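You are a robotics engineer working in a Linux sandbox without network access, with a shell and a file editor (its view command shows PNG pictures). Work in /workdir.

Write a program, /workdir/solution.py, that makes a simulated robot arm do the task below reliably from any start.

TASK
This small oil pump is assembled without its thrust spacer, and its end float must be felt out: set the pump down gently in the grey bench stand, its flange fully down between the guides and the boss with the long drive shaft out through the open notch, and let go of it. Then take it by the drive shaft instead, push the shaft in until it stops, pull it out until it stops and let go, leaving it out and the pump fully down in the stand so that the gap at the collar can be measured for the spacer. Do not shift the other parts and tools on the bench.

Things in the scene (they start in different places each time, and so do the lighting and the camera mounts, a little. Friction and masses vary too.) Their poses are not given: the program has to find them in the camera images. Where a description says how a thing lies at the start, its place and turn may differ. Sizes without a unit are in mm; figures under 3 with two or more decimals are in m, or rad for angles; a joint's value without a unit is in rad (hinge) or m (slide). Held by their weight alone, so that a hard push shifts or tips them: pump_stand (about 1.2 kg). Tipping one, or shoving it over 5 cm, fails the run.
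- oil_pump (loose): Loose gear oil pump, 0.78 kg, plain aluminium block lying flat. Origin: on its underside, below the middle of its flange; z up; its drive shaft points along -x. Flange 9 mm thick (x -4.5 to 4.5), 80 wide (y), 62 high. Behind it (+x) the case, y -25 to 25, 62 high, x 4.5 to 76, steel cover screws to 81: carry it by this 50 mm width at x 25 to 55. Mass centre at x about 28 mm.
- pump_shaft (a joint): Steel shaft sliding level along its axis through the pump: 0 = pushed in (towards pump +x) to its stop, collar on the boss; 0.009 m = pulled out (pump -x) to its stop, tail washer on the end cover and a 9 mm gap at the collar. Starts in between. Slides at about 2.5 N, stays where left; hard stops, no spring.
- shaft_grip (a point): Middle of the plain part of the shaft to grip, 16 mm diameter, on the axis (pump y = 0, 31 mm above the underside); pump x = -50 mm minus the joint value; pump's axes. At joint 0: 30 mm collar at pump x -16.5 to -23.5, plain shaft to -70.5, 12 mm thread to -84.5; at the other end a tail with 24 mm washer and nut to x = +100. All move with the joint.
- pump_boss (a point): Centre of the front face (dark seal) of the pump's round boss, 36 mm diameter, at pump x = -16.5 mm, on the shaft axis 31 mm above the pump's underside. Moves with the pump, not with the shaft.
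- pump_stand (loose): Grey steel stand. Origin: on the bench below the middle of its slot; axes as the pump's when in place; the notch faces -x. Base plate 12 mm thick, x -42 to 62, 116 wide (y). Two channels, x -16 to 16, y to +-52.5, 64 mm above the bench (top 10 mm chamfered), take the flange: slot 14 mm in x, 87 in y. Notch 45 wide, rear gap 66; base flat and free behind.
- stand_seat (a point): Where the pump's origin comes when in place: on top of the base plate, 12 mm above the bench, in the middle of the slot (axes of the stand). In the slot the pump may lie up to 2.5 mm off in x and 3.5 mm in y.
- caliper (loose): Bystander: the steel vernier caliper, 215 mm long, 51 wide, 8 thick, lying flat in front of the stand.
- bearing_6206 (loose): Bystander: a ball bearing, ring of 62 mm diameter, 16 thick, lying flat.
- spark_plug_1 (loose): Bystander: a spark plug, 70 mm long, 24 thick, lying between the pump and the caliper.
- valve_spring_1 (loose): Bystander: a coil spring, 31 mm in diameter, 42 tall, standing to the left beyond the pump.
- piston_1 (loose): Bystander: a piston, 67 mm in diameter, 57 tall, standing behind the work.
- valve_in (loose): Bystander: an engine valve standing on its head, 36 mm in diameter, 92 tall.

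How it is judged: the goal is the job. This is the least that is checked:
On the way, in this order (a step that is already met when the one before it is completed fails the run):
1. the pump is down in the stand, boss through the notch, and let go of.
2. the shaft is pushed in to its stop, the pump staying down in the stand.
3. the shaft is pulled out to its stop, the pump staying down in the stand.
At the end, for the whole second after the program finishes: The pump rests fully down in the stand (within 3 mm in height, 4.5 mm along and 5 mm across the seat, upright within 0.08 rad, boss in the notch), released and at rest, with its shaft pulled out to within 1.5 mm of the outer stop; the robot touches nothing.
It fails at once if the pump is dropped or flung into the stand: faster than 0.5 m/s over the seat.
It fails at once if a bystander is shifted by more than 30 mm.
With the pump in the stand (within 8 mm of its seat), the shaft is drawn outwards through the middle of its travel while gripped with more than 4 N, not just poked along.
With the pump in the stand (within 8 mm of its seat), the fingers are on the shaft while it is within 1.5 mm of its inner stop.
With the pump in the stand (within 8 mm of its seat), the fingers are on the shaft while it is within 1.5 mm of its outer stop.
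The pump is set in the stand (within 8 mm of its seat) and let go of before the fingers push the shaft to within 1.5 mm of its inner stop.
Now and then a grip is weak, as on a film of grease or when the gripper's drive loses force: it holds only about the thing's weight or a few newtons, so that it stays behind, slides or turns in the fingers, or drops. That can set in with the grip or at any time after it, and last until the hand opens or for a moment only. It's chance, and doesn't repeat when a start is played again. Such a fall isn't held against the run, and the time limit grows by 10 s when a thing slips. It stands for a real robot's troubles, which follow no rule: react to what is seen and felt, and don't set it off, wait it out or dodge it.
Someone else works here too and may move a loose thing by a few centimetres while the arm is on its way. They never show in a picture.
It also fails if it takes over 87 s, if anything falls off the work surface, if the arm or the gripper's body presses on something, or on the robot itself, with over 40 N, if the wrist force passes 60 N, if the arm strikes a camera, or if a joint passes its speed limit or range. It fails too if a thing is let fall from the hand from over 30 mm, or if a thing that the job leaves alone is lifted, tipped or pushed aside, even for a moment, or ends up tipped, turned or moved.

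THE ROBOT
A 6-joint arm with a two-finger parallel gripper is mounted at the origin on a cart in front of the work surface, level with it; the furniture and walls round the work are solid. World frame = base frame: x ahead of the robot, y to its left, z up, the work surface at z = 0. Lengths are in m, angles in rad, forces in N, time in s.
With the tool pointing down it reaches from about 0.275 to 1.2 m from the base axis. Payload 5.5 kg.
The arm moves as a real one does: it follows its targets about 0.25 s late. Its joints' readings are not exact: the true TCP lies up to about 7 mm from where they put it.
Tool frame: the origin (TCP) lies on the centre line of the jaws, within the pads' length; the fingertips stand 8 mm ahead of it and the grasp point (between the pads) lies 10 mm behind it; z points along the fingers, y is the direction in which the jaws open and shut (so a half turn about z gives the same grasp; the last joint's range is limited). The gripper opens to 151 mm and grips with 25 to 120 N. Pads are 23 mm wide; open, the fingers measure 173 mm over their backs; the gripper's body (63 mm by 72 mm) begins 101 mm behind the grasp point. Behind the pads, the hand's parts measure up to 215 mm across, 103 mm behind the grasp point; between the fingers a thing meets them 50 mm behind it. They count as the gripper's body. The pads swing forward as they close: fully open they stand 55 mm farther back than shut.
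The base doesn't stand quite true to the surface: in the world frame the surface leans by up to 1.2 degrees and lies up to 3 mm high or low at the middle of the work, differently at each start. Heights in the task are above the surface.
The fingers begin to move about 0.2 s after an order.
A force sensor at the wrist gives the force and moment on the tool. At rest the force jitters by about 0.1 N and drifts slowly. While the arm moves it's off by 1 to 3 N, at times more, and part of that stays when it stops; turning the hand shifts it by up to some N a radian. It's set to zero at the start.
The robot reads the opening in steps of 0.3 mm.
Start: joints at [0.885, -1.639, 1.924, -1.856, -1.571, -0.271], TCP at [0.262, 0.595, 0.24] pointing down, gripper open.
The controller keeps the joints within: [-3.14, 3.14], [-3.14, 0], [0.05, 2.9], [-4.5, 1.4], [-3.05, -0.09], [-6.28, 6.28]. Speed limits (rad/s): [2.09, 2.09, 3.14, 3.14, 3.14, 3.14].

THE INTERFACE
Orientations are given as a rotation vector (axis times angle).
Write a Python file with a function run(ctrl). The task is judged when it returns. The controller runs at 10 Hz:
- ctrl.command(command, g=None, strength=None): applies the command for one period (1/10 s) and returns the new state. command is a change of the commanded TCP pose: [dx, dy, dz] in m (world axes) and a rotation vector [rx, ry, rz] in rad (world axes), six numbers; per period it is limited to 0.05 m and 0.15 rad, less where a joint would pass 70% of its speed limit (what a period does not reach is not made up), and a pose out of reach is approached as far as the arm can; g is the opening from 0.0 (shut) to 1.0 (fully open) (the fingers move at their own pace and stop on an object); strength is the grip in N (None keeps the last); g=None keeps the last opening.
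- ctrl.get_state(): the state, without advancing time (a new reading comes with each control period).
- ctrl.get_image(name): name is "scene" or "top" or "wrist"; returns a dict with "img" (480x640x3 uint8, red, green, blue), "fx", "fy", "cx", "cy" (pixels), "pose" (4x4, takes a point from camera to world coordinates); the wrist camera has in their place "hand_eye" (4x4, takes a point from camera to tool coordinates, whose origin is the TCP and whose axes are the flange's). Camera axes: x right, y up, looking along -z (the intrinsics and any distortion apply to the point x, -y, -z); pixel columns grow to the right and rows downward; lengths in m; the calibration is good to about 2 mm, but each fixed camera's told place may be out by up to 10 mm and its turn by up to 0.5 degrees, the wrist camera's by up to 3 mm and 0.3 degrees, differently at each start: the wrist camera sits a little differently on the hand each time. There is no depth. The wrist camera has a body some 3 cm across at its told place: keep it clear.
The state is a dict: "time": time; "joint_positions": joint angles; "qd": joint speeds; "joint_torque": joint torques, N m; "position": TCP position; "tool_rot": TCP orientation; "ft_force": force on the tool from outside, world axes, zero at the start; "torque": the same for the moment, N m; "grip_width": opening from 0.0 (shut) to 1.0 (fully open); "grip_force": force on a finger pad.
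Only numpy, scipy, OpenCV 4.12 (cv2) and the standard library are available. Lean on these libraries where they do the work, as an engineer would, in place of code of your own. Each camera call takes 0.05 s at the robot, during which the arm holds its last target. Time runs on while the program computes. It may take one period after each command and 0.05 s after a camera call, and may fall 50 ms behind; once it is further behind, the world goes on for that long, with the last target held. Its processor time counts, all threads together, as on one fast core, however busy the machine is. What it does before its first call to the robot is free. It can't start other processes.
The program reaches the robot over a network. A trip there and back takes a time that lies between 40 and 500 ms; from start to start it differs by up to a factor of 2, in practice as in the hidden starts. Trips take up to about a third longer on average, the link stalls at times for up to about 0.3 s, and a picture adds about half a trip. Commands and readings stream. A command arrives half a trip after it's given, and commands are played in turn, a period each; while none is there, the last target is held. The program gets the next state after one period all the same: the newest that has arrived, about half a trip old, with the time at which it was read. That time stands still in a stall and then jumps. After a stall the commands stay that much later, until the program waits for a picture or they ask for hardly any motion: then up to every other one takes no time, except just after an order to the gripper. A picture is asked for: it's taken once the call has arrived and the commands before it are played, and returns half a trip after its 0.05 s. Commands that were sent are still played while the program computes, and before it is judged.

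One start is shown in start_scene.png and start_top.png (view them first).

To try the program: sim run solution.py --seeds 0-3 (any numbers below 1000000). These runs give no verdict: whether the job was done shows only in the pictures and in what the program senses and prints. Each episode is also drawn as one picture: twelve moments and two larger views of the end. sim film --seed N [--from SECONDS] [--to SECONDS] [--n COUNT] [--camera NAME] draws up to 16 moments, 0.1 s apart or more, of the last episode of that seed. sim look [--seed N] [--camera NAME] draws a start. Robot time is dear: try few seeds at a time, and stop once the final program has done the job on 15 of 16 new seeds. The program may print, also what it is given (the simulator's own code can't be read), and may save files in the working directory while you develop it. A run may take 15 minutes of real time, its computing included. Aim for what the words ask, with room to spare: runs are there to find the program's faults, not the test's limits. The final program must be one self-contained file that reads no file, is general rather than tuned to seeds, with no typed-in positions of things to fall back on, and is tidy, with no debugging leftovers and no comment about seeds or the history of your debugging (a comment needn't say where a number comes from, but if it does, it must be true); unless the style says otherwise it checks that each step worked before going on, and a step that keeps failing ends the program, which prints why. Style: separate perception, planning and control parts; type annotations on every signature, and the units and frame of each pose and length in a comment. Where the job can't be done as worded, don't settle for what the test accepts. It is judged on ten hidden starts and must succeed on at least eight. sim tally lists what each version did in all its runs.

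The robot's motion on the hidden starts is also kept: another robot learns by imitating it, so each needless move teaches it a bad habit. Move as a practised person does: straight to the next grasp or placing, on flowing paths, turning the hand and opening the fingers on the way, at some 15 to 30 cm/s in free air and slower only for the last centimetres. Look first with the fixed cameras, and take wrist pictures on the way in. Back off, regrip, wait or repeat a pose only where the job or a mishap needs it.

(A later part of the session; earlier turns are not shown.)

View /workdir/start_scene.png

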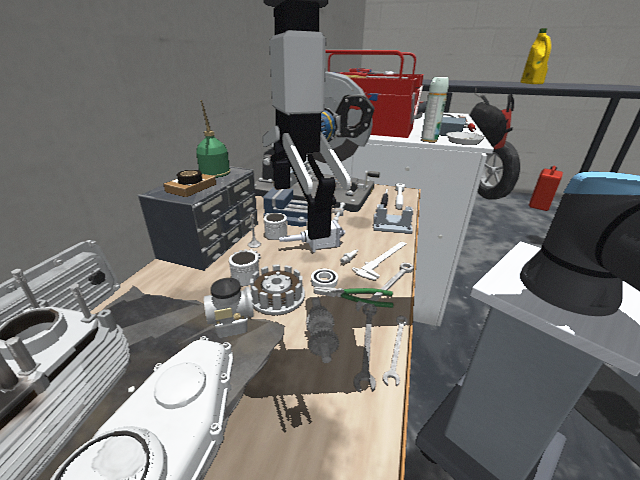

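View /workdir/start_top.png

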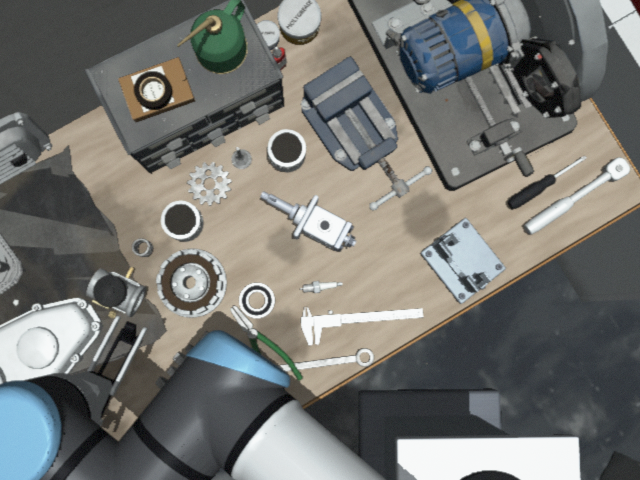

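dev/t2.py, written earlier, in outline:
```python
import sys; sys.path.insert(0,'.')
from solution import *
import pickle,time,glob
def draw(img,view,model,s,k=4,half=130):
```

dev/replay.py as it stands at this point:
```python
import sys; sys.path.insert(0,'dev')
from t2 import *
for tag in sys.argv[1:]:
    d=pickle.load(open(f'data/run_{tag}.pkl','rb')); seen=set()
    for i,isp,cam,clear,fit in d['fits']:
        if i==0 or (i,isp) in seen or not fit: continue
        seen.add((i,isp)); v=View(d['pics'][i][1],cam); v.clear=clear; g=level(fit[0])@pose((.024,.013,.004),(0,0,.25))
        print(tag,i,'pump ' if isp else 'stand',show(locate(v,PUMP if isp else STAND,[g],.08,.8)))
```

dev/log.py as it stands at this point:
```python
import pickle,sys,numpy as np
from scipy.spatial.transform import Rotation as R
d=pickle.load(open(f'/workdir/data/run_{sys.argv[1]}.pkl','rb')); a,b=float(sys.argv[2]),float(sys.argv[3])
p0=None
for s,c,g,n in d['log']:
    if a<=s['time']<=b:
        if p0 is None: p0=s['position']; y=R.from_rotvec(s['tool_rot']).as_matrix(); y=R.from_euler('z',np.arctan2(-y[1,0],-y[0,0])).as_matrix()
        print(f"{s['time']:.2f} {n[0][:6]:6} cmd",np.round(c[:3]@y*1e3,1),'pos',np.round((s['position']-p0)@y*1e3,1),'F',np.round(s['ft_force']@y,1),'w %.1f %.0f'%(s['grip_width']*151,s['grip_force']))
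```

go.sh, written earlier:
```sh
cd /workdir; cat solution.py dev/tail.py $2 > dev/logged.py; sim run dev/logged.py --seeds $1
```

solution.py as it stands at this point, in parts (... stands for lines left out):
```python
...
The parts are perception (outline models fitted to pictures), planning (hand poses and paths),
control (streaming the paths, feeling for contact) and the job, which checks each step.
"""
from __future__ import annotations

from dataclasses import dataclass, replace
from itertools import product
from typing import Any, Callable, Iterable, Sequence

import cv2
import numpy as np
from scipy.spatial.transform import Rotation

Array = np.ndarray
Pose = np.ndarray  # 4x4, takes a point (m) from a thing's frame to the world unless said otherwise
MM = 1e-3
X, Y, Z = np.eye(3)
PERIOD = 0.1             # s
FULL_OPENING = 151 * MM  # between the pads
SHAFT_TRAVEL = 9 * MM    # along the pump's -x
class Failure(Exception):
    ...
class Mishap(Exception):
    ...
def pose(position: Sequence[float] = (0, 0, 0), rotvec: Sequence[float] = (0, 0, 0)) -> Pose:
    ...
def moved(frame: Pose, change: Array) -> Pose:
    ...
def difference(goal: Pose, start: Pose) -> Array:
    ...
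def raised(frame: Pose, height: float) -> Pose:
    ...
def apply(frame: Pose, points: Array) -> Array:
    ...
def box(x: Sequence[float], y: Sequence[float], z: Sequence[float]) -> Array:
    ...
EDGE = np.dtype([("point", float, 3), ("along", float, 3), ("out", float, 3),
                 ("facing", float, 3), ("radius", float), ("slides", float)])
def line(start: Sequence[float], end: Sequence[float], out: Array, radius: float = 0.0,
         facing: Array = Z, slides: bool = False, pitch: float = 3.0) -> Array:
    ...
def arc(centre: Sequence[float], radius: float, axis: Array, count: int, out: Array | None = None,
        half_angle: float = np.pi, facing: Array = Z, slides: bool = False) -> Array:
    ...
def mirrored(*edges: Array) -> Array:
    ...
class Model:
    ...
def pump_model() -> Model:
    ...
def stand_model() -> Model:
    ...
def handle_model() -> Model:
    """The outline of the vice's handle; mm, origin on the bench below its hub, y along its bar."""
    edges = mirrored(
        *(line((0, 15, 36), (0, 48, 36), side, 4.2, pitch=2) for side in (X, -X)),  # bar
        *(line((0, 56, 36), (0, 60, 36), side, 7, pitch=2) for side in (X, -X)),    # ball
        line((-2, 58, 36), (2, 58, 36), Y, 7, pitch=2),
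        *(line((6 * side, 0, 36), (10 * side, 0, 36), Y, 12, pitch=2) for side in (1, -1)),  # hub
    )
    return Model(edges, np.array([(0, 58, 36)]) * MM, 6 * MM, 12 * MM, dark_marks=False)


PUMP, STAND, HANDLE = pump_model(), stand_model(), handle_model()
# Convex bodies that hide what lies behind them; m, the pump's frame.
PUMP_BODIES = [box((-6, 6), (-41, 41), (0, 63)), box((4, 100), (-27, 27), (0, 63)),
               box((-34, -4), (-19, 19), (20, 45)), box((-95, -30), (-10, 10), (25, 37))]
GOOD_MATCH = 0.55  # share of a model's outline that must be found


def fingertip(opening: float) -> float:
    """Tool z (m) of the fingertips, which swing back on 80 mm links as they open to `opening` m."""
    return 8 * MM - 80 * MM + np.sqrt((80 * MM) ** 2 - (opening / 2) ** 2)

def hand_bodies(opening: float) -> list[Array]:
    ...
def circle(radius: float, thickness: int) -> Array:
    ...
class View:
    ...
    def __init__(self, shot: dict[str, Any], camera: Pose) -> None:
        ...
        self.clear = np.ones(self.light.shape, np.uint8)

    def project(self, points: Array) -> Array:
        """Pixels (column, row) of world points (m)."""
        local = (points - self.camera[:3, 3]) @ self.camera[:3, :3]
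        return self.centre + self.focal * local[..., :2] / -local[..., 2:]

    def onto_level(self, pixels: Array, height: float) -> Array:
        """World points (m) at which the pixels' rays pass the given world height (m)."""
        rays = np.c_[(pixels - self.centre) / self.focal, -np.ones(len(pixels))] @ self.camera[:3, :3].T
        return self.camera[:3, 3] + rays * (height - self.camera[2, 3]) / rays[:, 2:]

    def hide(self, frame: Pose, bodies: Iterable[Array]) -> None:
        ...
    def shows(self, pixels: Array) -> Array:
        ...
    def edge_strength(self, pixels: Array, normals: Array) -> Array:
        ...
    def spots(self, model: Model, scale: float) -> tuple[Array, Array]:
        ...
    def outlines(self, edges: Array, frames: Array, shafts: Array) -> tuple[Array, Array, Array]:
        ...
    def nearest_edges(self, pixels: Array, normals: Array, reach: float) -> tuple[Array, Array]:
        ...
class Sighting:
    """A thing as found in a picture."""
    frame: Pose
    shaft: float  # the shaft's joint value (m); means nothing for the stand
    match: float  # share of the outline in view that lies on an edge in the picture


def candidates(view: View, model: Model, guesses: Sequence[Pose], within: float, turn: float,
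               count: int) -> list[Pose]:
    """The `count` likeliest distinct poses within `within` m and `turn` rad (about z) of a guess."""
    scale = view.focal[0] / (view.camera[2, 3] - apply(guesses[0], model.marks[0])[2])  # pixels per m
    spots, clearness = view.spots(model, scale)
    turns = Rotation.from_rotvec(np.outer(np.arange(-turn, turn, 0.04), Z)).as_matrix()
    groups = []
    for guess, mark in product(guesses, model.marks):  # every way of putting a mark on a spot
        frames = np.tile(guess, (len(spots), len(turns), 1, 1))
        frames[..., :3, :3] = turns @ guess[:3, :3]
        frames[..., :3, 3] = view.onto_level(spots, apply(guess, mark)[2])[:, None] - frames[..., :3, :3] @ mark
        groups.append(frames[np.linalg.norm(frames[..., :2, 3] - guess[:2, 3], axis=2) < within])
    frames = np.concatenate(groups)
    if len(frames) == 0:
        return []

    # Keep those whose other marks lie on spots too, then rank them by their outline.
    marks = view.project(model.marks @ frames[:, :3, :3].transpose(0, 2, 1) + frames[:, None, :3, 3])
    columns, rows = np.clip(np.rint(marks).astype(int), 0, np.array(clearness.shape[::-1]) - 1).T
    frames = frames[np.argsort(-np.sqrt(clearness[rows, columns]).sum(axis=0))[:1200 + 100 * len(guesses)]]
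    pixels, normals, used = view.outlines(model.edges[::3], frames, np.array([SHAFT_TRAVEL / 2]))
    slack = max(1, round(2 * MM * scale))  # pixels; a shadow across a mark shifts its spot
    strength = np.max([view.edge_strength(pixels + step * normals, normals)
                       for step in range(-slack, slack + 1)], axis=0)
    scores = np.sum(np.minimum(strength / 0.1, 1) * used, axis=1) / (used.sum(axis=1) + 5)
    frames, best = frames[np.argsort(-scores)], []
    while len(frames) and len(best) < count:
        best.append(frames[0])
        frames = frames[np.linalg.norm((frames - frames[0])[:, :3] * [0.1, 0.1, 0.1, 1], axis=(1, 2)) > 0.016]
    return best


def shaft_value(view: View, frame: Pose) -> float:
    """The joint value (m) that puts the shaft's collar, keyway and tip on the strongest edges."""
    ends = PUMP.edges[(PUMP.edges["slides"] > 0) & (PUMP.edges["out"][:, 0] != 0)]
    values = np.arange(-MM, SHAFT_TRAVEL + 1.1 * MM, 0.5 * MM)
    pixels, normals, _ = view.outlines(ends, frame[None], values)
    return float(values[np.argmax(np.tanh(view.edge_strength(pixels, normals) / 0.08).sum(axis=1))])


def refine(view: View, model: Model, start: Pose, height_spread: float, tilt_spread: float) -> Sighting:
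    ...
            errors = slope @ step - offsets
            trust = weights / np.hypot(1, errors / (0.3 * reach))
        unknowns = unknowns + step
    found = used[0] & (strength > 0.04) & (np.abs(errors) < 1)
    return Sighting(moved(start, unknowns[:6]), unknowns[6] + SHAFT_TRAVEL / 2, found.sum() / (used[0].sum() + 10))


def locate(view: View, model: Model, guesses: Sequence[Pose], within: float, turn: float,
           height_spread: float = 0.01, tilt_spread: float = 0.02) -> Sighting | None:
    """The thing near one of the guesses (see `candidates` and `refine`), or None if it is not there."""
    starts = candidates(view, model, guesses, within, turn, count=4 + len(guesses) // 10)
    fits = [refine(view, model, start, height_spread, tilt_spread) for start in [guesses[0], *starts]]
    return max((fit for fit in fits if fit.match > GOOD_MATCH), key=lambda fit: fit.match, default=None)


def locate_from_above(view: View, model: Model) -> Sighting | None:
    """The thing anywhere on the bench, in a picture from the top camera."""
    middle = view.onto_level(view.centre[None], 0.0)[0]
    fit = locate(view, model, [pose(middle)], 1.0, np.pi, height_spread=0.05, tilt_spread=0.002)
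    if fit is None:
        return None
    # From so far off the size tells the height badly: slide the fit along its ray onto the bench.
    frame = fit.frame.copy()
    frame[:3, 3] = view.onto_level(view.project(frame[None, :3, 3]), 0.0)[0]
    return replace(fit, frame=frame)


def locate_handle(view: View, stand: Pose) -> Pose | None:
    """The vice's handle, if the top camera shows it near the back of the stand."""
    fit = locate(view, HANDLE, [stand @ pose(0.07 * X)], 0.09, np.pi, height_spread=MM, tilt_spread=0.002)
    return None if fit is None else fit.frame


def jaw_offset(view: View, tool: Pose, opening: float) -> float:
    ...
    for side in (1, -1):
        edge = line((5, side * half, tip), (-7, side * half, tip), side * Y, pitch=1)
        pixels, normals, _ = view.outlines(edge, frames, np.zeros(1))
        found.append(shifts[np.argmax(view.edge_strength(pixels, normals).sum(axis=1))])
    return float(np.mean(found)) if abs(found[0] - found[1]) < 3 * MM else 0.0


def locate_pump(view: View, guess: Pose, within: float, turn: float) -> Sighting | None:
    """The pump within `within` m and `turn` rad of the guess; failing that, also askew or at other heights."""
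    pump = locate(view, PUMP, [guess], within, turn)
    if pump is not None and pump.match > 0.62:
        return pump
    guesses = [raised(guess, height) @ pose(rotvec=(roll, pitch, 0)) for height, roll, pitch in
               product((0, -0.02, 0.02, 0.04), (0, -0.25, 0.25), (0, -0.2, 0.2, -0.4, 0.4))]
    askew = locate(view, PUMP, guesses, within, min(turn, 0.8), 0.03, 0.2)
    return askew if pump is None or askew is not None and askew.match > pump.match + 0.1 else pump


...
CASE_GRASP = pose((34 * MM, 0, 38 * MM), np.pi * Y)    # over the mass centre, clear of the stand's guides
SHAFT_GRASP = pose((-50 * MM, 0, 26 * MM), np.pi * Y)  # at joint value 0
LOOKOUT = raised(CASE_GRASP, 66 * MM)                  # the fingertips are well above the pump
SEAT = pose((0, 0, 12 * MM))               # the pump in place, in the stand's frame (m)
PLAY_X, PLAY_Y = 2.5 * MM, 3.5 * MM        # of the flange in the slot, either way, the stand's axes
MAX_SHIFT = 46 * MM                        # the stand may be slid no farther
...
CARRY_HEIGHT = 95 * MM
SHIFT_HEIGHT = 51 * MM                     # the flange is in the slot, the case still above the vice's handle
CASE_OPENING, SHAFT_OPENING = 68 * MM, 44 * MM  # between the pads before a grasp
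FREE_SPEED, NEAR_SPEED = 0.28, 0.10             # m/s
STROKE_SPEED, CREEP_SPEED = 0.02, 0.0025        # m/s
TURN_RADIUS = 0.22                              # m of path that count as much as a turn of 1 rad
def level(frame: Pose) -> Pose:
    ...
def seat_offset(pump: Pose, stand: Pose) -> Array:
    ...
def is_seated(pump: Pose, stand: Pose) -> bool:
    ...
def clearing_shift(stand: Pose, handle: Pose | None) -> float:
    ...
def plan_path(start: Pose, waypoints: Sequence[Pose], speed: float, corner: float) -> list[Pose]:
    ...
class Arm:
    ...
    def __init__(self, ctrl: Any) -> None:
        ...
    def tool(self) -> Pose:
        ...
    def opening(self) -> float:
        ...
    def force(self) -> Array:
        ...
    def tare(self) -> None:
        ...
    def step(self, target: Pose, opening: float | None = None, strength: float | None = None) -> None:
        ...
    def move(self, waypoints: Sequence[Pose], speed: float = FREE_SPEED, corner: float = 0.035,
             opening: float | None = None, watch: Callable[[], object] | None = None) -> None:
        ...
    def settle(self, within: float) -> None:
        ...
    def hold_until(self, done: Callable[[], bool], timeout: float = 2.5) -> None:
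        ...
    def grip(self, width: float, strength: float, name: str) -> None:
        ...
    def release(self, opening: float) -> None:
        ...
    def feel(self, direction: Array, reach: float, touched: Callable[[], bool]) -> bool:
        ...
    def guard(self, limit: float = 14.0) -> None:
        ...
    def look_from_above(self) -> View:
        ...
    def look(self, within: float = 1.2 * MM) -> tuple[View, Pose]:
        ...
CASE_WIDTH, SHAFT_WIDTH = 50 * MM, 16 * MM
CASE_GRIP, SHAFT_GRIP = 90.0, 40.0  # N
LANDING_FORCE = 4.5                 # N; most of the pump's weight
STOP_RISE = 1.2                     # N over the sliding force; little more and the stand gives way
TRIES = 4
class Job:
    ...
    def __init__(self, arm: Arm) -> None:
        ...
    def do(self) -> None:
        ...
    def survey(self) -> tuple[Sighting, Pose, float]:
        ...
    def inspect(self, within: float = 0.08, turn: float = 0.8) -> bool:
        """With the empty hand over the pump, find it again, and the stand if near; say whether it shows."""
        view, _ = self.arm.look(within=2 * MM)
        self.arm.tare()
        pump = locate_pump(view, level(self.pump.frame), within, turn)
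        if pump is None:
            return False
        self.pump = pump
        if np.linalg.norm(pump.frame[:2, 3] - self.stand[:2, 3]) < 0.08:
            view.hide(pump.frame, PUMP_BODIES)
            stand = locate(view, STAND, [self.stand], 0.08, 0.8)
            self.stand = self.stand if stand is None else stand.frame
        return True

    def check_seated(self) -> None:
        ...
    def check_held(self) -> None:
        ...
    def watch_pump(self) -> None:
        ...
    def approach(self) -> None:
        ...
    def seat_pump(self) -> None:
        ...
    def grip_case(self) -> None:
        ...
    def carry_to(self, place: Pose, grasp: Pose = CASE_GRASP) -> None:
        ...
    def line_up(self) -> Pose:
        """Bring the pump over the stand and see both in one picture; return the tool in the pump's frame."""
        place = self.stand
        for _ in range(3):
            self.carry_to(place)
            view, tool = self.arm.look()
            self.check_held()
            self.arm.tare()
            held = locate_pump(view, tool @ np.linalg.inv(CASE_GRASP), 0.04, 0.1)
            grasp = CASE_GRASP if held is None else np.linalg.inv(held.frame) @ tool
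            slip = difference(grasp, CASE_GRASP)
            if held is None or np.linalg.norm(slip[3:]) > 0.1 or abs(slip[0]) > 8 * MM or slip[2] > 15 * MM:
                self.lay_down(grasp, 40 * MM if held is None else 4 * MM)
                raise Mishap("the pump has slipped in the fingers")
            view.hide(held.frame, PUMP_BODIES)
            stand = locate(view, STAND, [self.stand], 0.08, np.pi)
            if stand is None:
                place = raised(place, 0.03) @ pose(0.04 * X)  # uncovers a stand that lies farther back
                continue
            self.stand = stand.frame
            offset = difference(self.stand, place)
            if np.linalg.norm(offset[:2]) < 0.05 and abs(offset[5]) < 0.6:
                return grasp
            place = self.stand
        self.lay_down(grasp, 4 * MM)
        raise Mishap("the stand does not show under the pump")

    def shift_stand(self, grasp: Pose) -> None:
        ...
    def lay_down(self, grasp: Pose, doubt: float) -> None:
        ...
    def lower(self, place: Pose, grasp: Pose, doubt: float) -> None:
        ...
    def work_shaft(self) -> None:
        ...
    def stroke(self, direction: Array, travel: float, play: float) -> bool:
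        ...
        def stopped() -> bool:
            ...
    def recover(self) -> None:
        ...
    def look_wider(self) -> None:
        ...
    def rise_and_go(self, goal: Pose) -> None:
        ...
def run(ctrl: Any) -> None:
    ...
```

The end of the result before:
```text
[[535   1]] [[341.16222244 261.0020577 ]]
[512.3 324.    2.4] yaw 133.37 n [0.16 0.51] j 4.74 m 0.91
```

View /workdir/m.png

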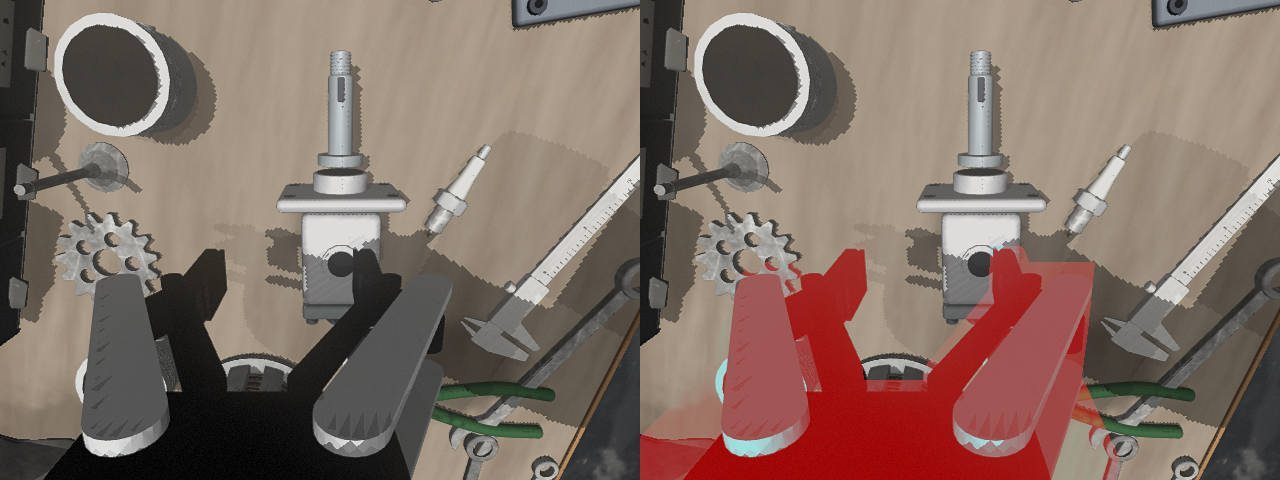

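```bash
cd /workdir; python3 - <<'E'
s=open('solution.py').read()
def between(a,b,new):
    global s
    i=s.index(a); j=s.index(b,i); s=s[:i]+new+s[j:]
def rep(a,b):
    global s
    assert a in s,a
    s=s.replace(a,b)
between("def candidates(","def shaft_value(",'''def poses_from_marks(view: View, model: Model, guesses: Sequence[Pose], within: float, turn: float) -> Array:
    """Poses within `within` m and `turn` rad (about z) of a guess that put the marks on spots."""
    spots, clearness = view.spots(model, view.scale(apply(guesses[0], model.marks[0])))
    turns = Rotation.from_rotvec(np.outer(np.arange(-turn, turn, 0.04), Z)).as_matrix()
    groups = []
    for guess, mark in product(guesses, model.marks):
        frames = np.tile(guess, (len(spots), len(turns), 1, 1))
        frames[..., :3, :3] = turns @ guess[:3, :3]
        frames[..., :3, 3] = view.onto_level(spots, apply(guess, mark)[2])[:, None] - frames[..., :3, :3] @ mark
        groups.append(frames[np.linalg.norm(frames[..., :2, 3] - guess[:2, 3], axis=2) < within])
    frames = np.concatenate([guesses[0][None], *groups])
    marks = view.project(model.marks @ frames[:, :3, :3].transpose(0, 2, 1) + frames[:, None, :3, 3])
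    columns, rows = np.clip(np.rint(marks).astype(int), 0, np.array(clearness.shape[::-1]) - 1).T
    return frames[np.argsort(-np.sqrt(clearness[rows, columns]).sum(axis=0))[:1200 + 100 * len(guesses)]]


def poses_on_grid(guess: Pose) -> Array:
    """Poses up to 6 cm from the guess and hardly turned, for when the marks are hidden."""
    steps = np.arange(-60, 61, 3) * MM
    shifts = np.array([(x, y, 0) for x, y in product(steps, steps) if np.hypot(x, y) <= steps[-1]])
    frames = np.array([[guess @ pose(rotvec=turn * Z)] for turn in (-0.05, 0, 0.05)]).repeat(len(shifts), 1)
    frames[..., :3, 3] += shifts
    return frames.reshape(-1, 4, 4)


def likeliest(view: View, model: Model, frames: Array, count: int) -> list[Pose]:
    """The `count` distinct poses, of many, whose outlines lie on the most edges in the picture."""
    pixels, normals, used = view.outlines(model.edges[::3], frames, np.array([SHAFT_TRAVEL / 2]))
    slack = max(1, round(2 * MM * view.scale(apply(frames[0], model.marks[0]))))  # pixels
    strength = np.max([view.edge_strength(pixels + step * normals, normals)
                       for step in range(-slack, slack + 1)], axis=0)
    scores = np.sum(np.minimum(strength / 0.1, 1) * used, axis=1) / (used.sum(axis=1) + 5)
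    frames, best = frames[np.argsort(-scores)], []
    while len(frames) and len(best) < count:
        best.append(frames[0])
        frames = frames[np.linalg.norm((frames - frames[0])[:, :3] * [0.1, 0.1, 0.1, 1], axis=(1, 2)) > 0.016]
    return best


''')
between("def locate(view","def locate_from_above(",'''def locate(view: View, model: Model, frames: Array, count: int = 4,
           height_spread: float = 0.01, tilt_spread: float = 0.02) -> Sighting | None:
    """The best fit (see `refine`) from the `count` likeliest of the poses, or None if none is good."""
    fits = [refine(view, model, start, height_spread, tilt_spread)
            for start in likeliest(view, model, frames, count)]
    return max((fit for fit in fits if fit.match > LEAST_MATCH), key=lambda fit: fit.match, default=None)


def locate_near(view: View, model: Model, guess: Pose, within: float, turn: float) -> Sighting | None:
    """The thing within `within` m and `turn` rad of the guess, in a wrist picture.

    While the fit is doubtful the search widens: to hidden marks, then to a pump that lies askew.
    """
    def searches() -> Iterator[Sighting | None]:
        yield locate(view, model, poses_from_marks(view, model, [guess], within, turn))
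        yield locate(view, model, poses_on_grid(guess))
        if model is PUMP:
            guesses = [raised(guess, height) @ pose(rotvec=(roll, pitch, 0)) for height, roll, pitch in
                       product((0, -0.02, 0.02, 0.04, 0.06), (0, -0.25, 0.25), (0, -0.2, 0.2, -0.4, 0.4))]
            frames = poses_from_marks(view, model, guesses, within, min(turn, 1.6))
            yield locate(view, model, frames, count=12, height_spread=0.03, tilt_spread=0.2)

    best = None
    for fit in searches():
        if fit is not None and (best is None or fit.match > best.match + 0.05):
            best = fit
        if best is not None and best.match > SURE_MATCH:
            break
    return best


''')
rep("    fit = locate(view, model, [pose(middle)], 1.0, np.pi, height_spread=0.05, tilt_spread=0.002)","    frames = poses_from_marks(view, model, [pose(middle)], 1.0, np.pi)\n    fit = locate(view, model, frames, height_spread=0.05, tilt_spread=0.002)")
rep("    fit = locate(view, HANDLE, [stand @ pose(0.07 * X)], 0.09, np.pi, height_spread=MM, tilt_spread=0.002)","    frames = poses_from_marks(view, HANDLE, [stand @ pose(0.07 * X)], 0.09, np.pi)\n    fit = locate(view, HANDLE, frames, height_spread=MM, tilt_spread=0.002)")
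between("\n\ndef locate_pump(","\n\n# ------","")
rep("locate_pump(view, ","locate_near(view, PUMP, ")
rep("locate(view, STAND, [self.stand], ","locate_near(view, STAND, self.stand, ")
rep("GOOD_MATCH = 0.55  # share of a model's outline that must be found","LEAST_MATCH, SURE_MATCH = 0.55, 0.65  # shares of a model's outline that must be found")
rep("Iterable, Sequence","Iterable, Iterator, Sequence")
rep("    def onto_level(",'''    def scale(self, point: Array) -> float:
        """Pixels per m, roughly, at the height of a world point (m)."""
        return self.focal[0] / (self.camera[2, 3] - point[2])

    def onto_level(''')
open('solution.py','w').write(s)
E
cat > dev/replay.py <<'E'
import sys; sys.path.insert(0,'dev')
from t2 import *
rng=np.random.default_rng(0); n=0; T=[]
for fn in glob.glob('data/run_*.pkl'):
    d=pickle.load(open(fn,'rb')); seen=set()
    for i,isp,cam,clear,fit in d['fits']:
        if d['pics'][i][0]!='wrist' or (i,isp) in seen or not fit or fit[2]<.65: continue
        seen.add((i,isp)); v=View(d['pics'][i][1],cam); v.clear=clear; M=PUMP if isp else STAND
        g=level(fit[0])@pose(rng.uniform(-1,1,3)*[.03,.03,.008],(0,0,rng.uniform(-.05,.05))); n+=1
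        t=time.time()
        for nm,r in (('near',locate_near(v,M,g,.08,.8)),('grid',locate(v,M,poses_on_grid(g)))):
            if r is None or np.linalg.norm((r.frame-fit[0])[:2,3])>.001: print(fn,i,isp,nm,show(r),np.round(fit[0][:3,3]*1e3,1),round(fit[2],2))
        T.append(time.time()-t)
print(n,np.mean(T))
E
OMP_NUM_THREADS=1 python3 dev/replay.py; bash dev/go.sh 14-25 > out2.txt; grep -E "^seed.*(ran|stopped)|peaks|Try|Done|Stopped|None|tag|False|vice" out2.txt | sed 's/(forces smoothed.*limit)//'
```

```text
127 0.29695430515319343
seed 14: stopped at 12.28 s: the force at the wrist passed 60 N (12.28 s, 0.26 s of it while the program computed)
  peaks : {'wrist_N': 60.34, 'joint_speed': 0.29}
    tag 52974
seed 15: ran (26.77 s, 0.59 s of it while the program computed)
  peaks : {'wrist_N': 16.75, 'joint_speed': 0.39}
    Done: the pump is in the stand with a gap of 9.6 mm at the collar.
    tag 95057
seed 16: ran (27.77 s, 0.51 s of it while the program computed)
  peaks : {'wrist_N': 12.98, 'joint_speed': 0.43}; upsets: ['oil_pump was moved 20 mm at 2.6 s']
    Done: the pump is in the stand with a gap of 9.4 mm at the collar.
    tag 74371
seed 17: ran (26.36 s, 0.44 s of it while the program computed)
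  peaks : {'wrist_N': 16.11, 'joint_speed': 0.41}
    Done: the pump is in the stand with a gap of 9.5 mm at the collar.
    tag 10305
seed 18: ran (28.37 s, 0.5 s of it while the program computed)
  peaks : {'wrist_N': 20.08, 'joint_speed': 0.41}; upsets: ['oil_pump was moved 35 mm at 3.2 s']
    Done: the pump is in the stand with a gap of 9.1 mm at the collar.
    tag 13653
seed 19: ran (28.15 s, 0.48 s of it while the program computed)
  peaks : {'wrist_N': 17.34, 'joint_speed': 0.29}
    Done: the pump is in the stand with a gap of 9.4 mm at the collar.
    tag 99942
seed 20: ran (27.47 s, 0.42 s of it while the program computed)
  peaks : {'wrist_N': 15.05, 'joint_speed': 0.29}; upsets: ['oil_pump was moved 26 mm at 2.8 s']
    Done: the pump is in the stand with a gap of 8.9 mm at the collar.
    tag 23385
seed 21: ran (31.9 s, 0.44 s of it while the program computed)
  peaks : {'wrist_N': 12.46, 'joint_speed': 0.29}
    Try 1: the pump slipped out of the fingers.
    Done: the pump is in the stand with a gap of 9.4 mm at the collar.
    tag 60153
seed 22: ran (25.92 s, 0.62 s of it while the program computed)
  peaks : {'wrist_N': 19.95, 'joint_speed': 0.34}
    Done: the pump is in the stand with a gap of 9.1 mm at the collar.
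    tag 32639
seed 23: ran (25.85 s, 0.48 s of it while the program computed)
  peaks : {'wrist_N': 15.75, 'joint_speed': 0.43}; upsets: ['oil_pump was moved 27 mm at 2.0 s']
    Done: the pump is in the stand with a gap of 9.1 mm at the collar.
    tag 52511
seed 24: ran (32.47 s, 0.81 s of it while the program computed)
  peaks : {'wrist_N': 18.36, 'joint_speed': 0.39}; upsets: ['oil_pump was moved 35 mm at 2.0 s']
    Done: the pump is in the stand with a gap of 9.2 mm at the collar.
    tag 18623
seed 25: ran (24.9 s, 0.45 s of it while the program computed)
  peaks : {'wrist_N': 15.61, 'joint_speed': 0.29}
    Done: the pump is in the stand with a gap of 9.0 mm at the collar.
    tag 39360
```

```bash
cd /workdir; awk '/^seed (14|21|24):/{p=1} p{print} /tag/{p=0}' out2.txt; python3 dev/log.py 52974 9.5 13; python3 dev/log.py 60153 5.5 13; grep "seed 14 drawn" out2.txt; cp $(grep "seed 14 drawn" out2.txt | awk '{print $NF}') m.png;  cp $(grep "seed 21 drawn" out2.txt | awk '{print $NF}') m2.png
```

View /workdir/m.png

View /workdir/m2.png

```text
seed 14: stopped at 12.28 s: the force at the wrist passed 60 N (12.28 s, 0.26 s of it while the program computed)
  peaks (forces smoothed over 0.04 s; joint_speed as a share of its limit): {'wrist_N': 60.34, 'joint_speed': 0.29}
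  printed:
    0.3 pump  [496.7, 363.0, -11.6] yaw 94.91 n [ 0.   -0.01] j 5.31 m 0.86
    0.5 stand [511.6, 93.2, -19.1] yaw -43.19 n [-0.04  0.04] j 4.50 m 0.77
    4.5 pump  [501.2, 354.7, 4.8] yaw 94.23 n [-0.78  0.07] j 4.21 m 0.95
    10.7 pump  [508.7, 96.9, 92.6] yaw -42.99 n [0.15 0.33] j 4.30 m 0.84
    10.7 stand [514.2, 85.9, 5.4] yaw -43.62 n [-0.47  0.59] j 4.50 m 0.92
    tag 52974
seed 21: ran (31.9 s, 0.44 s of it while the program computed)
  peaks (forces smoothed over 0.04 s; joint_speed as a share of its limit): {'wrist_N': 12.46, 'joint_speed': 0.29}
  printed:
    0.3 pump  [552.8, 348.4, -31.4] yaw 76.81 n [ 0. -0.] j 7.95 m 0.86
    0.4 stand [516.5, 115.0, -11.6] yaw -78.83 n [-0.01  0.02] j 4.50 m 0.85
    4.9 pump  [542.9, 338.4, 3.9] yaw 77.05 n [1.07 0.53] j 5.99 m 0.90
    Try 1: the pump slipped out of the fingers.
    9.7 pump  [542.0, 337.9, 1.7] yaw 76.78 n [1.08 0.81] j 6.11 m 0.91
    16.6 pump  [515.0, 115.9, 96.6] yaw -78.12 n [-0.14  0.78] j 6.02 m 0.75
    16.8 stand [510.6, 109.7, 6.0] yaw -78.89 n [-0.12  0.21] j 4.50 m 0.93
       feel True crept 3.0 at 1.2 F 7.0
    21.3 pump  [510.1, 110.9, 14.7] yaw -78.46 n [ 0.71 -0.81] j 6.10 m 0.75
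    21.4 stand [510.5, 109.3, 5.4] yaw -79.10 n [0.58 0.41] j 4.50 m 0.93
       seat err [-1.5 -0.2 -2.8] [0.1  1.22 0.65]
       feel True crept 1.2 at -0.5 F 4.3
       feel True crept 2.5 at 0.9 F 4.2
    30.4 pump  [509.6, 113.5, 15.5] yaw -78.48 n [ 0.57 -0.5 ] j 9.44 m 0.76
    30.5 stand [510.0, 110.5, 6.5] yaw -78.44 n [0.87 0.36] j 4.50 m 0.93
       seat err [-2.9 -0.  -3. ] [ 0.46  0.78 -0.03]
    Done: the pump is in the stand with a gap of 9.4 mm at the collar.
    tag 60153
seed 24: ran (32.47 s, 0.81 s of it while the program computed)
  peaks (forces smoothed over 0.04 s; joint_speed as a share of its limit): {'wrist_N': 18.36, 'joint_speed': 0.39}; upsets: ['oil_pump was moved 35 mm at 2.0 s']
  printed:
    0.3 pump  [492.6, 292.6, -18.9] yaw -102.39 n [-0.  0.] j 6.30 m 0.92
    0.5 stand [451.3, 93.0, -36.1] yaw -59.66 n [-0.01  0.01] j 4.50 m 0.84
    3.8 pump  [471.5, 268.7, 2.1] yaw -102.61 n [-0.99 -0.91] j 5.14 m 0.90
    8.8 pump  [448.6, 98.8, 92.8] yaw -59.76 n [0.17 0.24] j 5.31 m 0.80
    9.0 stand [469.2, 67.7, -2.2] yaw 119.83 n [-0.34  0.63] j 4.50 m 0.81
    13.0 pump  [469.0, 68.0, 91.1] yaw 119.51 n [-0.17  0.3 ] j 5.35 m 0.83
    13.1 stand [461.5, 82.6, -2.3] yaw -60.09 n [-0.37 -0.49] j 4.50 m 0.88
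    17.1 pump  [461.1, 82.4, 91.0] yaw -59.74 n [-0.11 -0.38] j 5.27 m 0.75
    17.2 stand [458.7, 85.4, -2.5] yaw -59.77 n [-0.32 -0.63] j 4.50 m 0.94
       feel True crept 3.0 at 1.4 F 5.2
    21.7 pump  [458.6, 85.6, 8.7] yaw -59.97 n [-0.91 -0.88] j 5.18 m 0.73
    21.8 stand [458.8, 85.5, -3.6] yaw -60.02 n [-0.24 -0.7 ] j 4.50 m 0.93
       seat err [-0.3  0.   0.3] [ 0.67 -0.19  0.05]
       feel True crept 1.8 at 0.4 F 4.4
       feel True crept 2.5 at 1.0 F 4.8
    31.0 pump  [456.3, 88.7, 9.0] yaw -59.87 n [-0.64 -0.86] j 9.17 m 0.76
    31.0 stand [458.1, 86.9, -2.6] yaw -59.87 n [-0.39 -0.67] j 4.50 m 0.94
       seat err [-2.6 -0.5 -0.4] [ 0.31  0.04 -0.  ]
    Done: the pump is in the stand with a gap of 9.2 mm at the collar.
    tag 18623
9.56 move   cmd [ 1.8 -3.5  0. ] pos [0. 0. 0.] F [-0.2  0.5 -8.2] w 47.5 94
9.66 move   cmd [ 1.  -1.9  0. ] pos [  6.2 -11.8   0. ] F [ 1.9  0.6 -8.1] w 47.5 94
9.76 settle cmd [0. 0. 0.] pos [ 11.4 -21.8   0. ] F [-0.6 -0.7 -8.3] w 47.5 94
9.85 settle cmd [0. 0. 0.] pos [ 15.3 -29.2  -0. ] F [ 0.9 -0.1 -9.3] w 47.5 94
9.95 settle cmd [0. 0. 0.] pos [ 18.5 -35.4   0. ] F [ 0.2 -0.5 -9. ] w 47.5 94
10.06 settle cmd [0. 0. 0.] pos [ 20.8 -40.    0. ] F [ 0.7 -0.3 -8.2] w 47.5 94
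10.16 settle cmd [0. 0. 0.] pos [ 22.  -42.3  -0. ] F [ 0.2 -0.1 -8. ] w 47.5 94
10.25 settle cmd [0. 0. 0.] pos [ 22.6 -43.4   0. ] F [-0.  -0.1 -7.7] w 47.5 94
10.84 move   cmd [ 0.6 -0.6 -0.5] pos [ 23.1 -44.5  -0. ] F [-0.1  0.  -8. ] w 47.5 94
10.97 move   cmd [ 1.6 -1.7 -1.5] pos [ 23.1 -44.6   0. ] F [-0.1 -0.  -7.8] w 47.5 94
11.06 move   cmd [ 2.5 -2.5 -2.5] pos [ 23.1 -44.6  -0. ] F [-0.1  0.  -7.8] w 47.5 94
11.17 move   cmd [ 1.8 -1.8 -3.8] pos [ 23.4 -44.8  -0.2] F [-0.1 -0.2 -7.7] w 47.5 94
11.24 move   cmd [ 0.8 -0.8 -5.2] pos [ 23.8 -45.2  -0.6] F [-0.2  0.  -8.1] w 47.5 94
11.37 move   cmd [ 0.1 -0.1 -7.1] pos [ 25.3 -46.7  -2.1] F [-0.2  0.3 -7.4] w 47.5 94
11.40 move   cmd [ 0.1 -0.1 -8.9] pos [ 25.8 -47.2  -2.7] F [-0.1  0.4 -7.3] w 47.5 94
11.57 move   cmd [ 0.1 -0.1 -9.4] pos [ 28.4 -49.8  -7.5] F [ 0.7 -0.1 -7.2] w 47.5 94
11.67 move   cmd [ 0.1 -0.1 -9.4] pos [ 29.5 -50.8 -12.2] F [ 0.1  0.1 -7. ] w 47.5 94
11.77 move   cmd [ 0.1 -0.1 -8.6] pos [ 30.1 -51.4 -18.4] F [ 0.3 -0.5 -8. ] w 47.5 94
11.86 move   cmd [ 0.1 -0.  -6.7] pos [ 30.4 -51.7 -25.4] F [ 0.1  1.  -8.3] w 47.5 94
11.96 move   cmd [ 0.1 -0.  -4.8] pos [ 30.7 -51.8 -33.8] F [ 0.6  0.6 -8.1] w 47.5 94
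12.07 move   cmd [ 0.  -0.  -2.9] pos [ 30.8 -52.  -43.3] F [-0.4 -0.7 -8.2] w 47.5 94
12.16 move   cmd [ 0. -0. -1.] pos [ 30.8 -52.1 -50.9] F [-0.4  0.4 -8.3] w 47.5 94
5.53 move   cmd [ -0.2   0.2 -12.1] pos [0. 0. 0.] F [1.2 0.4 0.9] w 67.9 0
5.65 move   cmd [-0.1  0.1 -8.6] pos [-2.4  0.9 -5. ] F [1.  0.1 0.8] w 67.9 0
5.75 move   cmd [-0.1  0.1 -5.2] pos [ -4.6   1.7 -11.9] F [ 0.2 -1.   0. ] w 67.9 0
5.86 move   cmd [-0.   0.  -1.7] pos [ -6.3   2.4 -21.9] F [-0.4 -1.2  0.7] w 67.9 0
5.96 settle cmd [0. 0. 0.] pos [ -7.3   2.9 -32.3] F [-1.1  1.   0.5] w 67.9 0
6.07 settle cmd [0. 0. 0.] pos [ -8.    3.4 -42.7] F [-0.2  1.4 -0. ] w 67.9 0
6.16 settle cmd [0. 0. 0.] pos [ -8.3   3.6 -49.5] F [ 0.2  1.1 -0.1] w 67.9 0
6.25 grip   cmd [0. 0. 0.] pos [ -8.5   3.8 -54.1] F [-0.5  0.9 -0.4] w 67.9 0
6.36 hold_u cmd [0. 0. 0.] pos [ -8.6   3.9 -57.1] F [-0.   0.1 -0.5] w 67.9 0
6.47 hold_u cmd [0. 0. 0.] pos [ -8.6   3.9 -58.5] F [-0.4 -0.  -0.1] w 67.9 0
6.56 hold_u cmd [0. 0. 0.] pos [ -8.6   3.9 -59.1] F [-0.3 -0.4 -0.3] w 67.9 0
6.64 hold_u cmd [0. 0. 0.] pos [ -8.6   3.9 -59.4] F [-0.2  0.1 -0.5] w 66.5 0
6.77 hold_u cmd [0. 0. 0.] pos [ -8.6   3.6 -59.3] F [-0.9  0.6 15.2] w 48.3 71
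6.87 move   cmd [0.  0.  4.3] pos [ -8.3   3.3 -58.9] F [-0.8  0.7  8.9] w 47.8 94
6.97 move   cmd [0.  0.  7.5] pos [ -8.3   3.3 -59. ] F [-0.6  0.8  7.9] w 47.8 94
7.03 move   cmd [ 0.   0.  14.5] pos [ -8.4   3.4 -59.1] F [ 0.7 -1.2  1.5] w 49.2 41
7.14 move   cmd [ 0.   0.  20.2] pos [ -8.5   3.6 -59.1] F [ 0.6 -1.  -2.9] w 49.2 34
7.26 move   cmd [-0.3 -0.  19.2] pos [ -8.8   4.  -57.2] F [-0.1 -1.3 -3.6] w 49.2 32
7.34 move   cmd [-2.1 -0.3 13.1] pos [ -8.8   4.  -53.3] F [-0.5 -1.8 -3.2] w 49.2 29
7.39 move   cmd [-3.9 -0.5  8.3] pos [ -8.8   4.  -49.6] F [-0.6 -2.6 -3. ] w 49.2 26
7.56 move   cmd [-6.1 -0.8  4.1] pos [ -8.7   3.8 -28.9] F [ 0.6 -3.3  0.7] w 46.1 0
7.66 move   cmd [-8.8 -1.1  0.3] pos [ -8.7   3.4 -12.6] F [ 1.3 -1.4  0.9] w 20.7 0
7.77 releas cmd [0. 0. 0.] pos [-10.    3.1   3.5] F [ 0.6 -0.2  1.9] w 0.3 0
7.87 releas cmd [0. 0. 0.] pos [-12.7   2.8  15.2] F [ 1.1 -0.2  1.2] w 0.0 0
7.97 move   cmd [0.  0.  2.6] pos [-17.3   2.3  23.1] F [ 1.6 -0.4  0.4] w 0.0 0
8.05 move   cmd [0.  0.  7.9] pos [-21.8   1.8  27.1] F [-0.9 -0.1  0.2] w 0.0 0
8.10 move   cmd [ 0.   0.  12.5] pos [-24.    1.6  28.6] F [ 0.2  0.5 -0.7] w 0.0 0
8.22 move   cmd [ 0.8  0.1 10. ] pos [-27.5   1.3  30.7] F [ 0.6 -0.8 -0.3] w 14.2 0
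8.30 move   cmd [2.  0.3 6.8] pos [-28.5   1.2  31.8] F [ 0.4 -0.5 -0.4] w 26.3 0
8.47 move   cmd [3.4 0.5 4. ] pos [-29.6   1.2  38.1] F [-1.   0.  -0.5] w 53.1 0
8.55 move   cmd [4.5 0.7 1.2] pos [-29.7   1.1  44.4] F [ 0.7 -0.1  0.3] w 66.5 0
8.65 move   cmd [5.5 0.8 0. ] pos [-29.3   1.1  53.2] F [-0.5 -0.3 -1.2] w 67.9 0
8.72 move   cmd [3.4 0.5 0. ] pos [-28.7   1.1  58.9] F [ 0.1 -0.5 -1.2] w 67.9 0
8.86 move   cmd [1.1 0.2 0. ] pos [-26.    1.4  68.4] F [ 0. -0.  0.] w 67.9 0
8.97 settle cmd [0. 0. 0.] pos [-22.5   1.9  72.8] F [-0.4 -0.5  0.1] w 67.9 0
9.03 settle cmd [0. 0. 0.] pos [-19.8   2.4  74.3] F [-0.3 -0.1  0.1] w 67.9 0
9.16 settle cmd [0. 0. 0.] pos [-15.1   3.1  75.8] F [ 1.2 -0.9  0.3] w 67.9 0
9.23 settle cmd [0. 0. 0.] pos [-12.9   3.5  76.2] F [ 1.4 -0.2 -0.3] w 67.9 0
9.78 move   cmd [ 0.  -0.  -1.6] pos [-9.3  4.1 76.8] F [-0.1 -0.1  0.2] w 67.9 0
9.83 move   cmd [ 0.  -0.  -4.7] pos [-9.3  4.1 76.8] F [-0.1  0.1  0.1] w 67.9 0
9.83 move   cmd [ 0.1 -0.  -7.9] pos [-9.3  4.1 76.8] F [-0.1  0.1  0.1] w 67.9 0
9.98 move   cmd [  0.1  -0.  -11. ] pos [-9.3  4.1 76.8] F [ 0.  -0.1  0.2] w 67.9 0
10.18 move   cmd [  0.1  -0.  -14.1] pos [-9.2  4.1 75.9] F [-0.2  0.   0.3] w 67.9 0
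10.28 move   cmd [  0.1  -0.  -15.1] pos [-9.2  4.1 75.5] F [0.1 0.  0.4] w 67.9 0
10.38 move   cmd [  0.1  -0.  -15.1] pos [-9.2  4.  73.9] F [ 0.2 -0.   0.7] w 67.9 0
10.46 move   cmd [  0.1  -0.  -15.1] pos [-9.1  3.9 70.9] F [ 0.1 -0.1  0.5] w 67.9 0
10.57 move   cmd [ -0.1   0.1 -15.1] pos [-9.   3.8 63.4] F [ 0.6 -0.5  0.1] w 67.9 0
10.66 move   cmd [ -0.2   0.2 -14.1] pos [-8.9  3.7 55.5] F [0.6 0.1 1.2] w 67.9 0
10.76 move   cmd [ -0.2   0.2 -11. ] pos [-8.8  3.6 43.8] F [ 0.5 -0.   1.4] w 67.9 0
10.88 move   cmd [-0.1  0.1 -7.9] pos [-8.6  3.6 26.9] F [ 0.2 -0.9  0.1] w 67.9 0
10.98 move   cmd [-0.1  0.1 -4.7] pos [-8.5  3.5 12.4] F [0.6 1.2 0.4] w 67.9 0
11.04 move   cmd [-0.   0.  -1.6] pos [-8.5  3.4  3.9] F [0.2 0.6 0.3] w 67.9 0
11.18 settle cmd [0. 0. 0.] pos [ -8.5   3.6 -16.9] F [-0.9 -0.8 -0.6] w 67.9 0
11.28 settle cmd [0. 0. 0.] pos [ -8.7   3.7 -30.2] F [-0.2 -1.4 -1.1] w 67.9 0
11.38 settle cmd [0. 0. 0.] pos [ -8.9   4.  -40.7] F [-0.1 -0.2 -0.2] w 67.9 0
11.46 settle cmd [0. 0. 0.] pos [ -9.1   4.2 -48.2] F [ 0.4  0.5 -1.1] w 67.9 0
11.58 grip   cmd [0. 0. 0.] pos [ -9.3   4.4 -55.9] F [ 1.   0.4 -0.4] w 67.9 0
11.67 hold_u cmd [0. 0. 0.] pos [ -9.3   4.5 -58.7] F [ 0.2 -0.2 -0.9] w 67.9 0
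11.78 hold_u cmd [0. 0. 0.] pos [ -9.4   4.5 -60.7] F [ 0.1 -0.2  0.3] w 67.9 0
11.88 hold_u cmd [0. 0. 0.] pos [ -9.3   4.5 -61.6] F [-0.1  0.1  0.1] w 67.9 0
11.97 hold_u cmd [0. 0. 0.] pos [ -9.3   4.5 -61.9] F [-0.1  0.   0.3] w 67.9 0
12.07 hold_u cmd [0. 0. 0.] pos [ -9.4   4.5 -62.1] F [-0.1 -0.1  0.3] w 56.4 0
12.12 hold_u cmd [0. 0. 0.] pos [ -9.3   4.4 -62.1] F [-9.   9.2 35.1] w 49.2 46
12.27 move   cmd [0.  0.  4.3] pos [ -9.    3.9 -61.6] F [-0.7  0.4  9. ] w 47.8 94
12.38 move   cmd [0.  0.  7.5] pos [ -9.    3.9 -61.6] F [-0.8  0.5  9.3] w 47.8 94
12.47 move   cmd [ 0.   0.  14.6] pos [ -9.    3.9 -61.6] F [-1.   0.4  9.5] w 47.8 94
12.58 move   cmd [ 0.   0.  20.3] pos [ -9.    3.9 -61.5] F [ 1.2 -2.1  1.3] w 47.8 94
12.66 move   cmd [-0.2 -0.  19.7] pos [ -9.4   4.6 -61.3] F [-0.4  0.4 -8.6] w 47.8 94
12.76 move   cmd [-1.9 -0.3 13.8] pos [ -9.9   5.2 -58.8] F [ 0.1  0.1 -8.9] w 47.8 94
12.87 move   cmd [-3.8 -0.5  8.7] pos [ -9.9   5.3 -51.4] F [-0.6 -0.5 -8.9] w 47.8 94
12.94 move   cmd [-5.9 -0.8  4.4] pos [ -9.8   5.2 -42.9] F [-0.2  0.5 -8. ] w 47.8 94
seed 14 drawn, picture: /workdir/pics/film_31_14.png
```

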